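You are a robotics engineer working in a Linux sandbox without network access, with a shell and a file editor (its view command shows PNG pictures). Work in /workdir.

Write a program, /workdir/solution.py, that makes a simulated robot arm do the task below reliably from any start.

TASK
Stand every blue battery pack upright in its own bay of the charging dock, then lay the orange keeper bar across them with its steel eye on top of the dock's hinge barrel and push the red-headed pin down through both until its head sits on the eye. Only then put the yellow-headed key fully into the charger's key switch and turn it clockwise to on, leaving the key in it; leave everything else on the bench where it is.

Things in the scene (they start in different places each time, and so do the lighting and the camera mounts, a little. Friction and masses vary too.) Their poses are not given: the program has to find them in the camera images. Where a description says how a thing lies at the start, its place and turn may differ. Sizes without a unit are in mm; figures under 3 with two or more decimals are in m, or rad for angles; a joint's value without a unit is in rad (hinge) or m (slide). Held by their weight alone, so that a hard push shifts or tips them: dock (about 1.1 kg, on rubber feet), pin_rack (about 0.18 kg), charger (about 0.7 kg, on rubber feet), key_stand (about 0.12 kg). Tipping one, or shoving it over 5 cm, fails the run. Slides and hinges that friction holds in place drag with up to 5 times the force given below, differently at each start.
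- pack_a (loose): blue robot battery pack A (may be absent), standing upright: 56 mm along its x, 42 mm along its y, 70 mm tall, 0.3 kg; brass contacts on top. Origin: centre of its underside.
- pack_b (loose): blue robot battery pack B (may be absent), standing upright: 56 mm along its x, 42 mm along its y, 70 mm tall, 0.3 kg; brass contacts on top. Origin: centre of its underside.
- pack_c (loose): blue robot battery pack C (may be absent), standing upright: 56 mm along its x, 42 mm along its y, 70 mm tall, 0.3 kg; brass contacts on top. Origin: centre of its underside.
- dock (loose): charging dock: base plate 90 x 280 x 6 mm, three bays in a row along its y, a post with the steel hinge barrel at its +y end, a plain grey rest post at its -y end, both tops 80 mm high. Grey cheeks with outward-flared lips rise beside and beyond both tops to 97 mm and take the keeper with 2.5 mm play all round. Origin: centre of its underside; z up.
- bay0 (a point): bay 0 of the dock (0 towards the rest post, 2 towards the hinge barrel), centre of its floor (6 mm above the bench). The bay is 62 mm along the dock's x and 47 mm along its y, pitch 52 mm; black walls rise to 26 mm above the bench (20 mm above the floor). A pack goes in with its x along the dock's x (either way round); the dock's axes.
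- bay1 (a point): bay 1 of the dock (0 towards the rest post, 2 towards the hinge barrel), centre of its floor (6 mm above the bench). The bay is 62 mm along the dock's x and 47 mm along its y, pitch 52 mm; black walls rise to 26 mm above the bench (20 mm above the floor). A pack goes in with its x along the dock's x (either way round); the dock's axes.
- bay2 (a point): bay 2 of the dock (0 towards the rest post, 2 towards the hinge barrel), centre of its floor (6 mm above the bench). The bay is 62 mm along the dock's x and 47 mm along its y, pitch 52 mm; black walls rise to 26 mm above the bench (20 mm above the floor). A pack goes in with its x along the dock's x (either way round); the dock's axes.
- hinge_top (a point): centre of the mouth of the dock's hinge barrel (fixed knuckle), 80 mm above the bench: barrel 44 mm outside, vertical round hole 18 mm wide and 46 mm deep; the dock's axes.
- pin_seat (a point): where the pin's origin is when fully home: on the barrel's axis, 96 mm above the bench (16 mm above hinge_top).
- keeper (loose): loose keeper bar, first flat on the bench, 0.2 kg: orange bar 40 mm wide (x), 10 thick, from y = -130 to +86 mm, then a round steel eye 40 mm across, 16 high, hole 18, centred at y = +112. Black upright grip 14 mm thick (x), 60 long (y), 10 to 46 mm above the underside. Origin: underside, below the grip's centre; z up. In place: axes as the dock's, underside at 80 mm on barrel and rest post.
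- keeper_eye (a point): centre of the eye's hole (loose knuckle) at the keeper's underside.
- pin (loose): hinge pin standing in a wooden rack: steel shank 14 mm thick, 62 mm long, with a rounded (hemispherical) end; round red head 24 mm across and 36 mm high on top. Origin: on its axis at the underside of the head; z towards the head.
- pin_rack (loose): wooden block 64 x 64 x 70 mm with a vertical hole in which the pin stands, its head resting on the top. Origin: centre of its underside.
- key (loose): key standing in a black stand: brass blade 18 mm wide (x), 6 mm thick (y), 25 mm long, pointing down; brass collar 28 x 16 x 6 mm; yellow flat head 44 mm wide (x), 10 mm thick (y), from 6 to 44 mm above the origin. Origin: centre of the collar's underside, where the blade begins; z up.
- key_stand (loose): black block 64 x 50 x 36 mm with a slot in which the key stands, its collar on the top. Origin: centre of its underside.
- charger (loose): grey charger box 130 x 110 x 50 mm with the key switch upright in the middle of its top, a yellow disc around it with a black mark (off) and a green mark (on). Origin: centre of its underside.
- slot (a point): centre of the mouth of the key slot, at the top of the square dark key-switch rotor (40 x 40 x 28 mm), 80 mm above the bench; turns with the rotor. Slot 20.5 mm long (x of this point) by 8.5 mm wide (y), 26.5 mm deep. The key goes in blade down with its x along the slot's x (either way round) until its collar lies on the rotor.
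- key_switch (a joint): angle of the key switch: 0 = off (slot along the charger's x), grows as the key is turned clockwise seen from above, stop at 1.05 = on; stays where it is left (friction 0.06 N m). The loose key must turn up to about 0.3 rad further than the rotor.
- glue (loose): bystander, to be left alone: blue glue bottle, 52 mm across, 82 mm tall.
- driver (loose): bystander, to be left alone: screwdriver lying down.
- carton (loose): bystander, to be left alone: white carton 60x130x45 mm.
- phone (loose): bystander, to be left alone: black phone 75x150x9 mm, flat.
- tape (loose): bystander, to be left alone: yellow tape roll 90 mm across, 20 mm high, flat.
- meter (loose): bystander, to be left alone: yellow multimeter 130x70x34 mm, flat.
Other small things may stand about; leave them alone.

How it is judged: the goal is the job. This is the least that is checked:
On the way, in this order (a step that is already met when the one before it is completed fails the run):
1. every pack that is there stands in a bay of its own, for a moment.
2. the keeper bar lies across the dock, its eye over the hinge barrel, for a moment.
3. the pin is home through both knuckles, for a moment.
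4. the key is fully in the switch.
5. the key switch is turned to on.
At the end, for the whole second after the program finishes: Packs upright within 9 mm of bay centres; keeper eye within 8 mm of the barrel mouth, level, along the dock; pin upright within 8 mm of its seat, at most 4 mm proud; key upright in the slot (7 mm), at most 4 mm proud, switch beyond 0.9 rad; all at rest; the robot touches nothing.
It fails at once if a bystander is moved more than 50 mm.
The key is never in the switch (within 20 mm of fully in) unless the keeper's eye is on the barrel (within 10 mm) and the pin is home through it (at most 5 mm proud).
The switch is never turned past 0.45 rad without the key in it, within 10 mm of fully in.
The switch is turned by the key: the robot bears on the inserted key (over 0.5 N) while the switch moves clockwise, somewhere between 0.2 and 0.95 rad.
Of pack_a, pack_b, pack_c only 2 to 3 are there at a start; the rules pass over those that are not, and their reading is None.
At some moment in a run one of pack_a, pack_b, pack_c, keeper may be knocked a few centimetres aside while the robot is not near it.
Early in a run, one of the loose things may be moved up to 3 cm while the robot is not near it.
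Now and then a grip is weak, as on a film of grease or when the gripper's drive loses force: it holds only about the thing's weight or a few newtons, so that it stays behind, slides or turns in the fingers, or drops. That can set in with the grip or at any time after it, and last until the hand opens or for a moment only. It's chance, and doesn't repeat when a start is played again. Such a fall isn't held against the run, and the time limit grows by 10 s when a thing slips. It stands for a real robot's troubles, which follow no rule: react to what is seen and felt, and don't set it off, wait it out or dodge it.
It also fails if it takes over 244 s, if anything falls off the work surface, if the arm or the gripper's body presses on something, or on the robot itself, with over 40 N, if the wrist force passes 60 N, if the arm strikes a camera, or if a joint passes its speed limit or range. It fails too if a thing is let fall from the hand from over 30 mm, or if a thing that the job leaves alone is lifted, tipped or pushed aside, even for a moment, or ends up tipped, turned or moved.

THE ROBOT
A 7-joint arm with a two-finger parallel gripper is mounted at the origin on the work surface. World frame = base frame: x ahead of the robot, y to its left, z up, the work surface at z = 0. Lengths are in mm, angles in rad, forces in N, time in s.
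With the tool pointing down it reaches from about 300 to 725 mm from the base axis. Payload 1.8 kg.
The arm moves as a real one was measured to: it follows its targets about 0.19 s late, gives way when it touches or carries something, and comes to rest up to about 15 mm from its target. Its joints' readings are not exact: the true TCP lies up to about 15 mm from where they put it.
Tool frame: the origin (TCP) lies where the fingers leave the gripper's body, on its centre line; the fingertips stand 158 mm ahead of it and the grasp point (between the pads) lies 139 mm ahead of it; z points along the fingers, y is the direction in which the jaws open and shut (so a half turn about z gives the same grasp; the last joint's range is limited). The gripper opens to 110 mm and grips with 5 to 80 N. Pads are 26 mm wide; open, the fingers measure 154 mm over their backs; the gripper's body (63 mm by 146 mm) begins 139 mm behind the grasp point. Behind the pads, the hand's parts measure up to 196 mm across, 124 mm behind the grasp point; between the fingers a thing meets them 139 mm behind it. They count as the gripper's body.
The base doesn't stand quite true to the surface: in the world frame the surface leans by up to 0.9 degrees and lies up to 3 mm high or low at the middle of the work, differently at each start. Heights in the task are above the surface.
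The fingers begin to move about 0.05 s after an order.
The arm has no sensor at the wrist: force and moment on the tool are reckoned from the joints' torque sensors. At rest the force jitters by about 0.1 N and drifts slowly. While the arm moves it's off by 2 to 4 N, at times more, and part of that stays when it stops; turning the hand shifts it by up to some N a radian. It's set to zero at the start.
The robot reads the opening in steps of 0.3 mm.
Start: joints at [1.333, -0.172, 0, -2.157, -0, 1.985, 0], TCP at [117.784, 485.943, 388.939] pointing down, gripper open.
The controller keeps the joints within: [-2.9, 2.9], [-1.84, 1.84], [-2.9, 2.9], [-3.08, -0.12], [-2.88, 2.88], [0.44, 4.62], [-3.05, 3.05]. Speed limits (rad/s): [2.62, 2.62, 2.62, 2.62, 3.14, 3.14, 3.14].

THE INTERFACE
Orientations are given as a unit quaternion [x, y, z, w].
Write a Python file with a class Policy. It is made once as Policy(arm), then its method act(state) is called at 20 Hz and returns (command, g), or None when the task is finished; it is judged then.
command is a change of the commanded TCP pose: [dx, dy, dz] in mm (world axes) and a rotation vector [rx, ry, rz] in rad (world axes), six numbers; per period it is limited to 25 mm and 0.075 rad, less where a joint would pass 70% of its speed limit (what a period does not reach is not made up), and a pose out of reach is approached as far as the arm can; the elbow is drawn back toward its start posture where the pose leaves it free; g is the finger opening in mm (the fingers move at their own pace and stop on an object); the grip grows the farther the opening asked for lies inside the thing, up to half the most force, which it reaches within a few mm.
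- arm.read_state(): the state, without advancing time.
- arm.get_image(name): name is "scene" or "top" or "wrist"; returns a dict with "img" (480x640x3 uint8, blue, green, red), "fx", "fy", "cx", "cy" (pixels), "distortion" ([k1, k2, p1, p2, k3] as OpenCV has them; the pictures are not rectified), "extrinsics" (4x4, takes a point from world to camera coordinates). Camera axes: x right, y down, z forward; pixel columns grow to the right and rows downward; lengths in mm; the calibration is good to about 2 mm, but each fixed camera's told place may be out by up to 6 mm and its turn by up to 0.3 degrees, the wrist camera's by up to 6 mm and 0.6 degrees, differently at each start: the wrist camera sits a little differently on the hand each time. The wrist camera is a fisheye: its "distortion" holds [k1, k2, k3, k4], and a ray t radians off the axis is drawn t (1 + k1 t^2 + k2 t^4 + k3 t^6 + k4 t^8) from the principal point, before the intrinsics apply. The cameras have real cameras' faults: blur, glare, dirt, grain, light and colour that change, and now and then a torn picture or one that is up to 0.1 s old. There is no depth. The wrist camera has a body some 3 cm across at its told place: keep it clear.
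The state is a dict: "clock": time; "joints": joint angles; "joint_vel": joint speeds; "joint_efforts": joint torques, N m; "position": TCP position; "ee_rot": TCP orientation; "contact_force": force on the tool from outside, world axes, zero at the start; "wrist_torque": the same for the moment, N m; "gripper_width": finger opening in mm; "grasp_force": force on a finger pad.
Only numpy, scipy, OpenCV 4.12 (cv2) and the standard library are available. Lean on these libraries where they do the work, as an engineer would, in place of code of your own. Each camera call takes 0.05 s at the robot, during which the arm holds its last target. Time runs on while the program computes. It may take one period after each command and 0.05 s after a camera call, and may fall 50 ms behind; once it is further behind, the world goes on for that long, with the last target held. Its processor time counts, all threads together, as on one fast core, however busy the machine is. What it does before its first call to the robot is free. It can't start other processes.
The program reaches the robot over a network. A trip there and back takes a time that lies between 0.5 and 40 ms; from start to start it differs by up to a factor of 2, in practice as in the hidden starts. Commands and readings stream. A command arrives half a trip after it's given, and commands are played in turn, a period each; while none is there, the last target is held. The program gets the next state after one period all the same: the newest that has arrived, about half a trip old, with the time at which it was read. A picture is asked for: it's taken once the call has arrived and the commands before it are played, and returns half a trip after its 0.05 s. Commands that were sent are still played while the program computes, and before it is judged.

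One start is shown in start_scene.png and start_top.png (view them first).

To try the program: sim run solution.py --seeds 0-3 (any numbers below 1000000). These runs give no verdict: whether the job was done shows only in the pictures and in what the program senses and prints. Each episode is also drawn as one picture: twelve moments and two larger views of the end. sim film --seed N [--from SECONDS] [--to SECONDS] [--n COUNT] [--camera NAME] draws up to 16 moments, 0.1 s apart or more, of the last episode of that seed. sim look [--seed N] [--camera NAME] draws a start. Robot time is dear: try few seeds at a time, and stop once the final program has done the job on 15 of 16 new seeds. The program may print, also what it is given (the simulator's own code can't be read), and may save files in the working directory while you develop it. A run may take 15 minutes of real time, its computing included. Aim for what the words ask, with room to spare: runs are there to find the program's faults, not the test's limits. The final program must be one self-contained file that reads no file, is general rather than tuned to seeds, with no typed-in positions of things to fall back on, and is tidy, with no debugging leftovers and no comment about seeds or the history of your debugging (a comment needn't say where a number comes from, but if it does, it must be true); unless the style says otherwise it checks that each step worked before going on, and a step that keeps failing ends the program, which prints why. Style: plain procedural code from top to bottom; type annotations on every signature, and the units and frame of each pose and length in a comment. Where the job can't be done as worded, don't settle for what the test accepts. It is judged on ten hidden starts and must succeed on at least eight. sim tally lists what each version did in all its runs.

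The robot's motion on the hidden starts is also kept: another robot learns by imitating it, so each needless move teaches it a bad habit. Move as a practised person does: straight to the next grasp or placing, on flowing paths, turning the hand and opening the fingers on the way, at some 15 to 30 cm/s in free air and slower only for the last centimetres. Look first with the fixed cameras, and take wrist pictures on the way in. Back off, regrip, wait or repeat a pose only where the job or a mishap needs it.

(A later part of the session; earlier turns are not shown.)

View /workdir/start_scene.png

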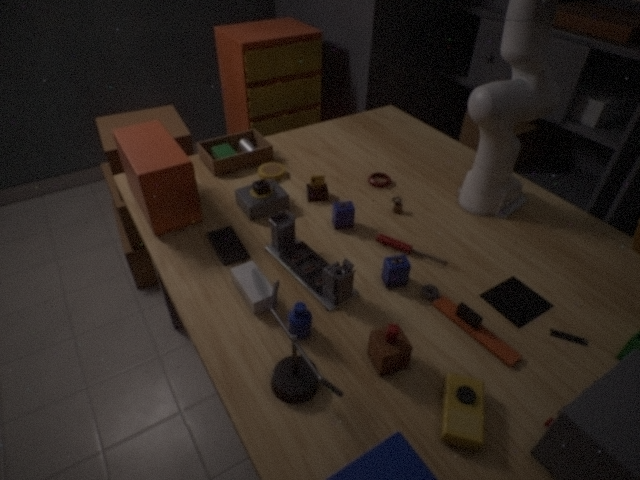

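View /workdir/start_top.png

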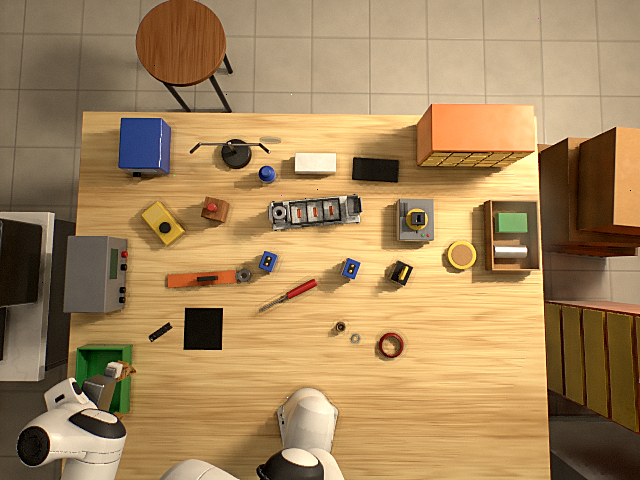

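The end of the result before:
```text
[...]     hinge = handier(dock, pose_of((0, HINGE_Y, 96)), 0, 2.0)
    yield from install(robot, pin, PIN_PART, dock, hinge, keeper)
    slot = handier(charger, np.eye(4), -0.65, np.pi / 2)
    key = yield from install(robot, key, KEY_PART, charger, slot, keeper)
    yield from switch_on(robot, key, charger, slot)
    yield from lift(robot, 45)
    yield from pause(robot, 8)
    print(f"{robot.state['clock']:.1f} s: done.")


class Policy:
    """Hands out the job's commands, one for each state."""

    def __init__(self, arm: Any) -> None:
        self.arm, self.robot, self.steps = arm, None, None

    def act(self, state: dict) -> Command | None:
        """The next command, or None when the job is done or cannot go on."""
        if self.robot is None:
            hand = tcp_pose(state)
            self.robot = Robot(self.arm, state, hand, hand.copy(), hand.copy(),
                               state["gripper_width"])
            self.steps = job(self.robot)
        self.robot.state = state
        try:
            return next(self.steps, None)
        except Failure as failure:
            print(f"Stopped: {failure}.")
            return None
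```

```bash
cd /workdir && sed -n 280,645p dev/p3.py
```

```bash
cd /workdir && sim run dev/run.py --seeds 17 | cut -c1-200; ls -t data | head -2; cat dev/lg.py; cat dev/t12.py
```

```text
def climb(robot: Robot, goal: Array, least: float) -> Steps:
    """Rise clear of the things around, curving toward a pose of the TCP as soon as there is room.

    Returns the height at which to cross over, in mm above the goal and at least `least`.
    """
    points = outline(robot.held.shape, robot.held.pose) if robot.held else np.zeros((0, 3))
    points = np.vstack([points, [(x, y, FINGERTIPS) for x in (-13, 13) for y in (-60, 60)]])
    points = np.vstack([(points - TIP[:3, 3]) @ pose[:3, :3].T for pose in (robot.path, goal)])
    base, radius = robot.bench_z - points[:, 2].min(), np.linalg.norm(points[:, :2], axis=1).max()
    start, end = (robot.path @ TIP)[:3, 3], (goal @ TIP)[:3, 3]
    crossing = max(base + max(skyline(robot, start, end, radius + 30), 82) + 20, end[2] + least)
    free = min(base + max(skyline(robot, start, start, radius + 10), 45), crossing - 22)
    is_far = np.linalg.norm(toward(robot, goal)[0] * (1, 1, 0, 50, 50, 50)) > 18
    while is_far and (height := (robot.path @ TIP)[2, 3]) < crossing - 6:
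        velocity = toward(robot, goal)[1] * np.interp(height, (free, crossing), (0, 1))
        velocity[2] = pace(crossing + 6 - height, 220)
        yield from step(robot, velocity)
    return crossing - end[2]


def travel(robot: Robot, goal: Array) -> Steps:
    """Go to a pose of the TCP that is clear of the things."""
    yield from climb(robot, goal, 0)
    for _ in range(int(4 / PERIOD)):
        yield from step(robot, toward(robot, goal)[1])
        if np.linalg.norm(difference(robot.hand, goal) * (1, 1, 1, 100, 100, 100)) < 15:
            return


def in_view(robot: Robot, thing: Thing) -> bool:
    """Whether the wrist camera has the thing in front of it, beyond the fingers."""
    x, y, z = apply(np.linalg.inv(robot.hand @ robot.mount), thing.pose[:3, 3])
    return z > 0 and abs(x) < 0.5 * z and -0.7 * z < y < 0.1 * z


def approach(robot: Robot, target: Thing | None, goal: Callable[[], Array], funnel: tuple,
             lever: float, speed: float, opening: float) -> Steps:
    """Cross over and come down toward `goal()`, a pose of the TCP, watching the target on the way.

    `funnel` pairs how well the hand must be lined up (mm) with how low it may then come (mm above
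    the goal); its heading counts at a radius of `lever` mm. This ends at the funnel's first
    height, going down at `speed` mm/s, and returns the force reading there (N, world axes).
    """
    errors, heights = zip(*funnel)
    mouth = heights[0]
    crossing = yield from climb(robot, goal(), heights[-1] + 10)
    robot.opening = opening
    rest = calm = first = robot.state["contact_force"]
    since_look, misses, seen, sure, waited = 5, 0, 0, target is None, 0.0
    for _ in range(int(12 / PERIOD)):
        aim = goal()
        left, velocity = toward(robot, aim)
        off = left + robot.behind
        miss = np.linalg.norm(off[:2]) + lever * abs(off[5]) + 30 * np.linalg.norm(left[3:5])
        height = -left[2]
        waited += PERIOD * (height < mouth + 6)
        if sure and height < mouth + 4 and miss < errors[0] * (1 + waited):
            return rest
        floor = np.interp(miss, (*errors, 45), (*heights, crossing))
        if not sure:
            floor = max(floor, mouth + 12 if seen else heights[-1])
        elif floor < mouth + 1:
            floor -= 8
        most = np.interp(height - mouth, (0, 14, 70), (speed, speed + 10, 150))
        velocity[2] = -max(pace(height - floor, most), 0)
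        if miss < errors[-1] and sure:  # joints that keep moving do not stick
            velocity[2] = min(velocity[2], -pace(height - mouth, 15))
        elif miss > 20 and height < floor - 8:
            velocity[2] = pace(floor - height, 120)
        debug('move', miss, height, height_over(robot, aim), off, seen + 10 * sure)
        yield from step(robot, velocity)

        force = robot.state["contact_force"]
        if force[2] - calm[2] > 9 or np.linalg.norm(force - first) > 22:
            relax(robot)
            raise Mishap("the hand ran into something")
        rest, calm = rest + 0.25 * (force - rest), calm + 0.06 * (force - calm)

        # A look from afar, one on arriving, and a last one from just above the mouth.
        since_look += 1
        if sure or since_look < 5:
            continue
        distance = np.linalg.norm(left[:2])
        is_close = (apart(robot.hand @ TIP, aim @ TIP) < 10
                    and height_over(robot, aim) < mouth + 42)
        if is_close or distance < 25 and seen < 2 or (
                distance < 150 and not seen and in_view(robot, target)):
            picture, hand = wrist_picture(robot)
            if robot.held and robot.held.shape not in SMALL:
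                track_held(robot, picture, hand)
            if track(robot, target, picture, hand, None if seen else misses):
                sure = seen > 0 and is_close and apart(goal() @ TIP, aim @ TIP) < 6
                seen += 1
            else:
                misses += distance < 25
            if misses > 4:
                raise Mishap(f"the {target.name} is not where it was")
            since_look = 0
    raise Mishap("the hand could not be lined up")


def press_home(robot: Robot, goal: Array, depth: float, rest: Array) -> Steps:
    """Push the held thing down to a pose of the TCP, `depth` mm below the mouth that takes it.

    The hand gives way sideways, and wriggles if the thing catches. Returns whether it was felt to
    bottom where it should; `rest` is the force reading (N, world axes) in free air.
    """
    touched, firm, caught_at, caught = False, 0, np.inf, 0.0
    for _ in range(int(8 / PERIOD)):
        force, height = robot.state["contact_force"] - rest, height_over(robot, goal)
        touched, is_low = touched or force[2] > 3.5, height < 4.5
        firm = firm + 1 if force[2] > 4.5 and is_low else 0
        if is_low or height < caught_at - 2.5:
            caught_at, caught = height if force[2] > 3.5 and not is_low else np.inf, 0.0
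        caught += PERIOD * np.isfinite(caught_at)
        if firm >= 3 or height < -10 or caught > 2:
            relax(robot)
            if height > depth / 2:
                raise Mishap(f"the {robot.held.name} caught {height:.0f} mm short of its place")
            return firm >= 3 and robot.state["grasp_force"] > FIRM
        left, velocity = toward(robot, goal)
        if caught > 0.1:  # criss-cross; friction lets the thing follow by about a third
            sweep = 8 * np.sin(2 * np.pi * (caught - 0.1) / np.array([1.7, 0.7]))
            velocity[:2] = 12 * (left[:2] + (goal @ robot.held.pose)[:2, :2] @ sweep)
        elif touched:
            velocity[:2] = 4 * np.clip(np.linalg.norm(force[:2]) - 1, 0, 4) * unit(force[:2])
        elif height > depth:
            rest = rest + 0.1 * force
        # Slow at the mouths and at the bottom, quicker between them in a deep hole.
        speed = np.interp(-left[2], (0, 10, 36, 46), (32, 70, 70, 32)) if depth > 40 else 34
        push = 4.5 if caught and height > depth / 2 else 10
        velocity[2] = -np.clip(8 * (push - force[2]), -20, speed)
        debug('move', caught, -left[2], height, left + robot.behind, int(touched))
        yield from step(robot, velocity, (1 - touched) * np.array([1, 1, 0.3, 1, 1, 1]))
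    raise Mishap(f"the {robot.held.name} would not go down")


# ------------------------------------------------------------------- picking and placing

@dataclass(frozen=True)
class Part:
    """How a loose thing is handled. Lengths are in mm, in its own frame."""
    shape: Shape
    weight: float  # N
    width: float  # between the pads
    jaws: float  # rad, the hand's heading less the part's
    tips: float  # z to which the fingertips reach down
    top: float  # z of what the fingers pass on their way there
    pull: float  # how far it has to be drawn straight up out of its holder
    lever: float  # radius at which its heading matters in its place
    funnel: tuple  # for `approach` to its place; the first height is 3 above the mouth
    fallen: tuple  # poses, over a point of the bench, in which it may lie after a fall


def lying(height: float, roll: float, slope: float = 0.0) -> Array:
    """The pose of a thing on its side: its origin's height (mm), turn about and slope of its z."""
    return pose_of((0, 0, height), (0, np.pi / 2 - slope, 0)) @ turned(roll)


PACK_PART = Part(PACK, 3.0, 56, np.pi / 2, 36, 71, 0, 30, ((1.5, 23), (6, 50), (9, 85)),
                 (lying(21, np.pi / 2), lying(28, 0)))
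KEEPER_PART = Part(KEEPER, 2.0, 14, np.pi / 2, 16, 46, 0, 120, ((2.5, 20), (12, 35)),
                   (pose_of((0, 0, 85)),))
PIN_PART = Part(PIN, 1.0, 24, 0, 7, 36, 62, 0, ((2, 65), (12, 80)),
                (lying(12, np.pi / 2, 0.07),))
KEY_PART = Part(KEY, 0.4, 10, 0, 12, 44, 25, 12, ((1, 28), (10, 42)),
                (lying(8.5, np.pi / 2, -0.07), lying(22, 0)))

# A thing on its side is taken by a hand that leans this far (rad) from the vertical, and stood up
# by leaning the rest of a right angle the other way.
LEAN = 0.7


def hand_at(pose: Array, tips: float, turn: float) -> Array:
    """The TCP's pose with the fingertips at z = `tips` (mm) of a pose, turned (rad) about its z."""
    pose = pose @ pose_of((0, 0, tips))
    pose = upright(pose) if pose[2, 2] > np.cos(0.1) else pose
    return pose @ turned(turn) @ DOWN @ pose_of((0, 0, -FINGERTIPS))


def easiest(robot: Robot, hands: list[Array], then: list[Array]) -> int:
    """Which of these poses of the TCP takes the least turning, there and on to its next pose."""
    now = heading_of(robot.path)
    return int(np.argmin([
        (heading_of(hand) - now) ** 2 + (heading_of(hand) - heading_of(after)) ** 2
        + 1e3 * (max(abs(twist_of(hand)), abs(twist_of(after))) > TWIST_LIMIT)
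        for hand, after in zip(hands, then)]))


def grip(robot: Robot, target: Thing, goal: Callable[[], Array], width: float, depth: float,
         has_fallen: bool = False) -> Steps:
    """Bring the fingers to `goal()`, `depth` mm down a thing `width` mm wide, and close them.

    At a small thing that has fallen they feel for the bench, around the goal's height.
    """
    feels = has_fallen and target.shape in SMALL
    spare = 14 if feels else 22  # mm by which they open wider than the thing
    funnel = ((spare / 5.5, depth + (8 if feels else 2)), (12, depth + 22))
    lever = width / 2 + 20 + 120 * np.linalg.norm(goal()[:2, 2])  # a leaning hand swings wider
    rest = yield from approach(robot, target, goal, funnel, lever, 65, width + spare)
    aim = goal()
    for _ in range(int(3 / PERIOD)):
        velocity = toward(robot, aim)[1]
        velocity[2] = -35 if feels else max(1.4 * velocity[2], -75)
        yield from step(robot, velocity)
        height, push = height_over(robot, aim), robot.state["contact_force"][2] - rest[2]
        if feels and (height < -12 or height < 12 and push > 4):
            relax(robot)
            aim = robot.path
            break
        if height < 4 and not feels:
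            break
        if push > 7:
            relax(robot)
            raise Mishap("the fingers came down on something")
    robot.opening = max(width - 10, 0)
    for _ in range(12):
        yield from step(robot, toward(robot, aim)[1], float(robot.state["grasp_force"] < 1))
        if robot.state["grasp_force"] > 30:
            break
    robot.held_width = robot.state["gripper_width"]
    debug('grip', target, np.linalg.inv(robot.hand) @ target.pose, robot.held_width, robot.state["grasp_force"])
    if not -6 < robot.held_width - width < (spare - 6 if has_fallen else 2.5):
        robot.opening = width + spare
        raise Mishap(f"the fingers closed to {robot.held_width:.0f} mm instead of {width:.0f}")


def hold(robot: Robot, thing: Thing, part: Part, pose: Array) -> Thing:
    """Count the part that this thing is, or has in it, as held at a pose in the tool frame."""
    if thing.shape is part.shape:
        robot.things.remove(thing)
    robot.held, robot.load = replace(thing, shape=part.shape, pose=pose), part.weight
    return robot.held


def pick(robot: Robot, thing: Thing, part: Part, seat: Array) -> Steps:
    """Grip a standing part from above, as suits the pose it is bound for; returns it as held."""
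    turns = part.jaws + np.arange(0, 2 * np.pi, np.pi / 12 if part is PIN_PART else np.pi)
    # All but the keeper can go in either way round, so the grip does not tie the hand's heading.
    in_hand = turns if part is KEEPER_PART else np.full(len(turns), part.jaws)
    choice = easiest(robot, [hand_at(thing.pose, part.tips, turn) for turn in turns],
                     [hand_at(seat, part.tips, turn) for turn in in_hand])
    yield from grip(robot, thing, lambda: hand_at(thing.pose, part.tips, turns[choice]),
                    part.width, part.top - part.tips)
    # The pads have centred the part and squared it up.
    middle = pose_of((0, 0, part.tips + 12))
    position = (np.linalg.inv(robot.hand) @ thing.pose @ middle)[:3, 3] * (1, 0, 1)
    pose = pose_of(position) @ DOWN @ turned(-in_hand[choice]) @ np.linalg.inv(middle)
    return hold(robot, thing, part, pose)


def fallen_grips(part: Part, pose: Array) -> list[tuple[Array, float]]:
    """Grips for a part on its side at this pose: (TCP's pose in the part's frame, width in mm).

    The best come first. They lean over its top; the others only serve to shift it.
    """
    roll = np.pi / 2 * round(np.arctan2(-pose[2, 1], -pose[2, 0]) / (np.pi / 2))
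    thick, wide, long = np.abs(part.shape.half[0] @ turned(roll)[:3, :3])  # mm, half of each
    middle = pose_of(part.shape.centre[0], (0, 0, roll))
    ways = [(LEAN, 0, wide), (0, 0, wide), (0, np.pi, wide)]
    ways += [(0, turn, long) for turn in (-np.pi / 2, np.pi / 2) if part is PACK_PART]
    grips = []
    for lean, turn, half in ways:
        for down in (2 * thick,) if part.shape in SMALL else (36, 14):  # mm below its top
            beyond = (down - thick - PAD_HALF * np.sin(lean)) / np.cos(lean)
            hand = (middle @ pose_of((0, 0, 8 * np.sin(lean)), (0, lean - np.pi / 2, 0))
                    @ turned(turn) @ DOWN @ pose_of((0, 0, beyond - FINGERTIPS)))
            grips.append((hand, 2 * half))
    return grips


def is_workable(hand: Array) -> bool:
    """Whether the arm takes a leaning hand to this pose of the TCP with room to spare."""
    flange = apply(hand, FLANGE)[:2]
    outward = hand[:2, 2] @ unit(flange)  # pointing along the forearm, the wrist would be singular
    return 290 < np.linalg.norm(flange) < 720 and abs(twist_of(hand)) < 2.6 and outward < 0.4


def pick_fallen(robot: Robot, thing: Thing, part: Part) -> Steps:
    """Grip a part that lies on its side, in the best way there is room for; returns it as held."""
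    grips = fallen_grips(part, thing.pose)
    merits = [min(clearance(robot, thing.pose @ hand, width + 18, thing), 1) - 0.3 * rank
              - 100 * (not is_workable(thing.pose @ hand))
              for rank, (hand, width) in enumerate(grips)]
    hand, width = grips[int(np.argmax(merits))]
    debug('note', 'merits', np.array(merits))
    if max(merits) < -7:
        raise Failure(f"the {thing.name} has fallen where the fingers cannot get at it")
    depth = np.ptp(outline(part.shape, thing.pose)[:, 2])
    yield from grip(robot, thing, lambda: thing.pose @ hand, width, depth, True)
    if part.shape in SMALL:  # it lies on what the fingers have come down on
        tips = apply(robot.hand, [(x, 0, FINGERTIPS) for x in (-PAD_HALF, PAD_HALF)])
        thing.pose[2, 3] += tips[:, 2].min() - outline(part.shape, thing.pose)[:, 2].min()
    pose = np.linalg.inv(hand)
    pose[:3, 3] += difference(pose, np.linalg.inv(robot.hand) @ thing.pose)[:3] * (1, 0, 1)
    return hold(robot, thing, part, pose)


def draw_out(robot: Robot, part: Part) -> Steps:
    """Lift the held part out of its holder; let go again if the grip is weak while it is low."""
    start = robot.hand[2, 3]
    while robot.path[2, 3] < start + max(part.pull, 38):
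        if robot.state["grasp_force"] < FIRM and robot.hand[2, 3] < start + 8:
            name = let_go(robot).name
            raise Mishap(f"the grip on the {name} went weak")
        yield from step(robot, 150 * UP)


def place(robot: Robot, part: Part, target: Thing, seat: Array, aside: Any) -> Steps:
    """Put the held part into its seat, a pose in the target's frame; whether it was felt to bottom.

    It is aimed `aside` (mm, target's frame) of where the pictures put the seat.
    """
    def goal() -> Array:
        """The TCP's pose with the part in its seat."""
        return upright(target.pose @ pose_of(aside) @ seat) @ np.linalg.inv(robot.held.pose)

    rest = yield from approach(robot, target, goal, part.funnel, part.lever, 32, robot.opening)
    felt = yield from press_home(robot, goal(), part.funnel[0][1] - 3, rest)
    debug('placed', robot.held, felt, height_over(robot, goal()))
    return felt


def set_down(robot: Robot, part: Part, resting: Array) -> Steps:
    """Put the held part on the bench at this pose, by feel, and let go of it.

    All but the keeper are turned so that a hand that leans, now or at the next grip, has room.
    """
    held = robot.held
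    turns = [0] if part is KEEPER_PART else np.arange(0, 2 * np.pi, np.pi / 6)
    poses = [nudged(resting, (0, 0, 0, 0, 0, turn)) for turn in turns]
    goals = [pose @ np.linalg.inv(held.pose) for pose in poses]
    leaning = goals if resting[2, 2] > 0.7 else [
        pose @ fallen_grips(part, pose)[0][0] for pose in poses]
    merits = [min(clearance(robot, hand, 80, held), 25) / 5 - 100 * (not is_workable(hand))
              - abs(heading_of(goal) - heading_of(robot.path)) - 100 * (not is_workable(goal))
              for goal, hand in zip(goals, leaning)]
    goal = goals[int(np.argmax(merits))]
    rest = yield from approach(robot, None, lambda: goal, ((5, 50), (12, 70)), 0, 40, robot.opening)
    for _ in range(int(3 / PERIOD)):
        yield from step(robot, np.r_[toward(robot, goal)[1][:2], -35, 0, 0, 0])
        if robot.state["contact_force"][2] - rest[2] > 5 or height_over(robot, goal) < -12:
            break
    relax(robot)
    yield from release(robot)


def release(robot: Robot) -> Steps:
    """Ease off and open the fingers."""
    yield from pause(robot, 2)
    let_go(robot)
    yield from pause(robot, 2)


def sits_at(thing: Thing, seat: Array, within: float = 7) -> bool:
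    """Whether the thing stands in a seat at this pose, to within so many mm."""
    skew = abs(wrapped(yaw_of(thing.pose) - yaw_of(seat), thing.period)) * (thing.shape is not PIN)
    errors = apart(thing.pose, seat), (thing.pose - seat)[2, 3], radius_of(thing.shape, seat) * skew
    return bool(max(errors) < within and thing.pose[2, 2] > np.cos(0.12))


def is_seated(robot: Robot, thing: Thing, seat: Array, felt: bool) -> bool:
    """Whether a thing just let go of is in the seat at this pose, by a picture or else as felt."""
    is_seen = locate(robot, thing, *wrist_picture(robot), [thing.pose])
    return sits_at(thing, seat, 12 if felt else 7) if is_seen else felt
```

```text
seed 17: ran (47.11 s, 1.04 s of it while the program computed)
  peaks (forces smoothed over 0.04 s; joint_speed as a share of its limit): {'wrist_N': 8.24, 'joint_speed': 0.37}
  printed:
    0.0 note fingers 0.57
    0.0 found ('dock', array([614.2, -10.3,  -0.3])) 1.27
    0.0 found ('charger', array([ 577.9, -311.9,   79.1])) 1.41
    0.0 found ('keeper', array([414.2, 320.3,   1.2])) 1.67
    0.0 found ('pack', array([ 452.5, -143.1,   -0.1])) 1.81
    0.0 found ('pack', array([427.2,  15.3,  -0.1])) 1.81
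    0.0 found ('key', array([ 391. , -263.7,   35.8])) 1.52
    0.0 found ('pin', array([629. , 270.8,  70.1])) 1.03
    3.1 note MOVED pack [ 15.6 -11.6  -0.6   0.3  -0.   -0.2] 0.62
    4.9 grip pack [  1.2   0.4 192. ] 54.4 40
    8.8 placed ('pack', array([  0.7,   0. , 192. ])) True -4.26
    9.0 note locate pack 0.74 [-0.3  1.5  1.2  0.4 -0.2  0. ]
    12.1 grip pack [ -0.2   0.9 191.5] 54.4 40
    16.0 placed ('pack', array([ -0.3,   0. , 191.5])) True -3.58
    16.2 note locate pack 0.67 [-0.6  1.7  0.6  0.4 -0.2 -0.3]
    19.9 grip keeper [  0.9   0.9 171. ] 11.7 40
    21.8 note slid [ 0.5  0.3  3.6 -0.   4.2  0.4] 0.73
    24.7 placed ('keeper', array([  0.8,   0.3, 174.7])) True -1.44
    24.9 note locate keeper 0.69 [ 0.2 -2.4  2.7 -1.4 -1.1  0.1]
    28.2 grip pin [  0.   -0.1 162.6] 19.6 40
    31.2 s: the dock is not where it was.
    34.6 placed ('pin', array([ -0. ,   0. , 162.6])) True -2.2
    34.9 note locate pin 0.46 [-1.7  0.3 -1.5  0.   0.2  0. ]
    38.7 grip key [  1.   -0.2 167.2] 8.2 40
    42.7 placed ('key', array([  0.8,   0. , 167.2])) True -3.35
    44.7 note turned 1.3 [102.6 102.5 102.5  95.4  93.9  98.4  99.3 105.8  96.4  90.3  99.5 110.4]
    44.9 note rotor 1.06 0.56
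    45.8 s: done.
    /workdir/data/run_05447.pkl
seed 17 drawn, picture: /workdir/pics/film_55_17.png
1 run
run_05447.pkl
run_06652.pkl
import sys,pickle,glob,os; sys.path.insert(0,'dev')
from sol import *
np.set_printoptions(precision=1,suppress=True,linewidth=220)
def load(k):
    L=pickle.load(open('data/run_%s.pkl'%k,'rb'))
    for n,i,d in L['shots']: d['img']=cv2.imdecode(d['img'],1)
    return L
def eul(p): return np.degrees(Rotation.from_matrix(p[:3,:3]).as_euler('xyz'))
if __name__=='__main__':
    L=load(sys.argv[1]); t0,t1=map(float,sys.argv[2:4]); kinds=sys.argv[4].split(',')
    S={s['state']['clock']:s for s in L['steps']}; T=sorted(S)
    for t,n,k,a in L['ev']:
        if t0<=t<=t1 and k in kinds:
            s=S[T[min(T.index(t)+1,len(T)-1)]]; st=s['state']
            if k=='move': print('%.2f miss %5.1f h %6.1f real %6.1f'%(t,*a[:3]),a[3]*[1,1,1,57,57,57],a[4],'F',st['contact_force'],'v',s['vel'][:3].round(),'w %.1f g %.0f cpu %.0f'%(st['gripper_width'],st['grasp_force'],s['cpu']*1e3))
            elif k in('track','held'):
                (nm,p0),cam,hand,start,p,cov,sh=a
                print('%.2f #%d %s %s'%(t,n,k,nm),'prior',p0[:3,3],'fit',p[:3,3],eul(p),'sd',np.sqrt(np.diag(cov))[:3],'share %.2f'%sh,'hand',hand[:3,3].round(),'cpu %.0f'%(s['cpu']*1e3))
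            else: print('%.2f'%t,k,a)
def wpic(L,n):
    nm,k,sh=L['shots'][n]; hand=np.linalg.inv(L['told']@sh['extrinsics']); pic=picture_of(sh,hand@L['mount'])
    hide_hand(pic,hand,L['steps'][min(k,len(L['steps'])-1)]['state']['gripper_width']); return pic,hand
def draw(pic,shape,pose,others=(),k=5,half=(80,70),at=None,alpha=None):
    c=project(pic,pose[:3,3] if at is None else at).astype(int); x0=int(np.clip(c[0]-half[0],0,640-2*half[0])); y0=int(np.clip(c[1]-half[1],0,480-2*half[1]))
    im=pic.lens['img'][y0:y0+2*half[1],x0:x0+2*half[0]]; im=cv2.convertScaleAbs(cv2.resize(im,None,fx=k,fy=k,interpolation=cv2.INTER_CUBIC),alpha=alpha or 220/np.percentile(im,98))
    e=edges_in_view(pic,shape,pose,list(others))
    for p in project(pic,e.points): cv2.circle(im,tuple(int(v) for v in (p-(x0,y0)+.5)*k),1,(0,255,0),-1)
    return im
def tile(ims,n,f):
    ims=ims+[ims[0]*0]*(-len(ims)%n); cv2.imwrite(f,np.vstack([np.hstack(ims[i:i+n]) for i in range(0,len(ims),n)]))
from lg import *
ims=[]
for key,ts in (a.split(':') for a in sys.argv[1:]):
    L=load(key); W=[(L['steps'][min(k,len(L['steps'])-1)]['state']['clock'],s) for n,k,s in L['shots'] if n=='wrist']
    for t in map(float,ts.split(',')):
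        tt,s=min(W,key=lambda w:abs(w[0]-t)); im=cv2.resize(s['img'][60:360,170:470],None,fx=1.6,fy=1.6,interpolation=2)
        ims.append(cv2.putText(im,'%s %.1f'%(key,tt),(5,20),0,.6,(0,255,0),2))
tile(ims,4,'pics/a.png')
```

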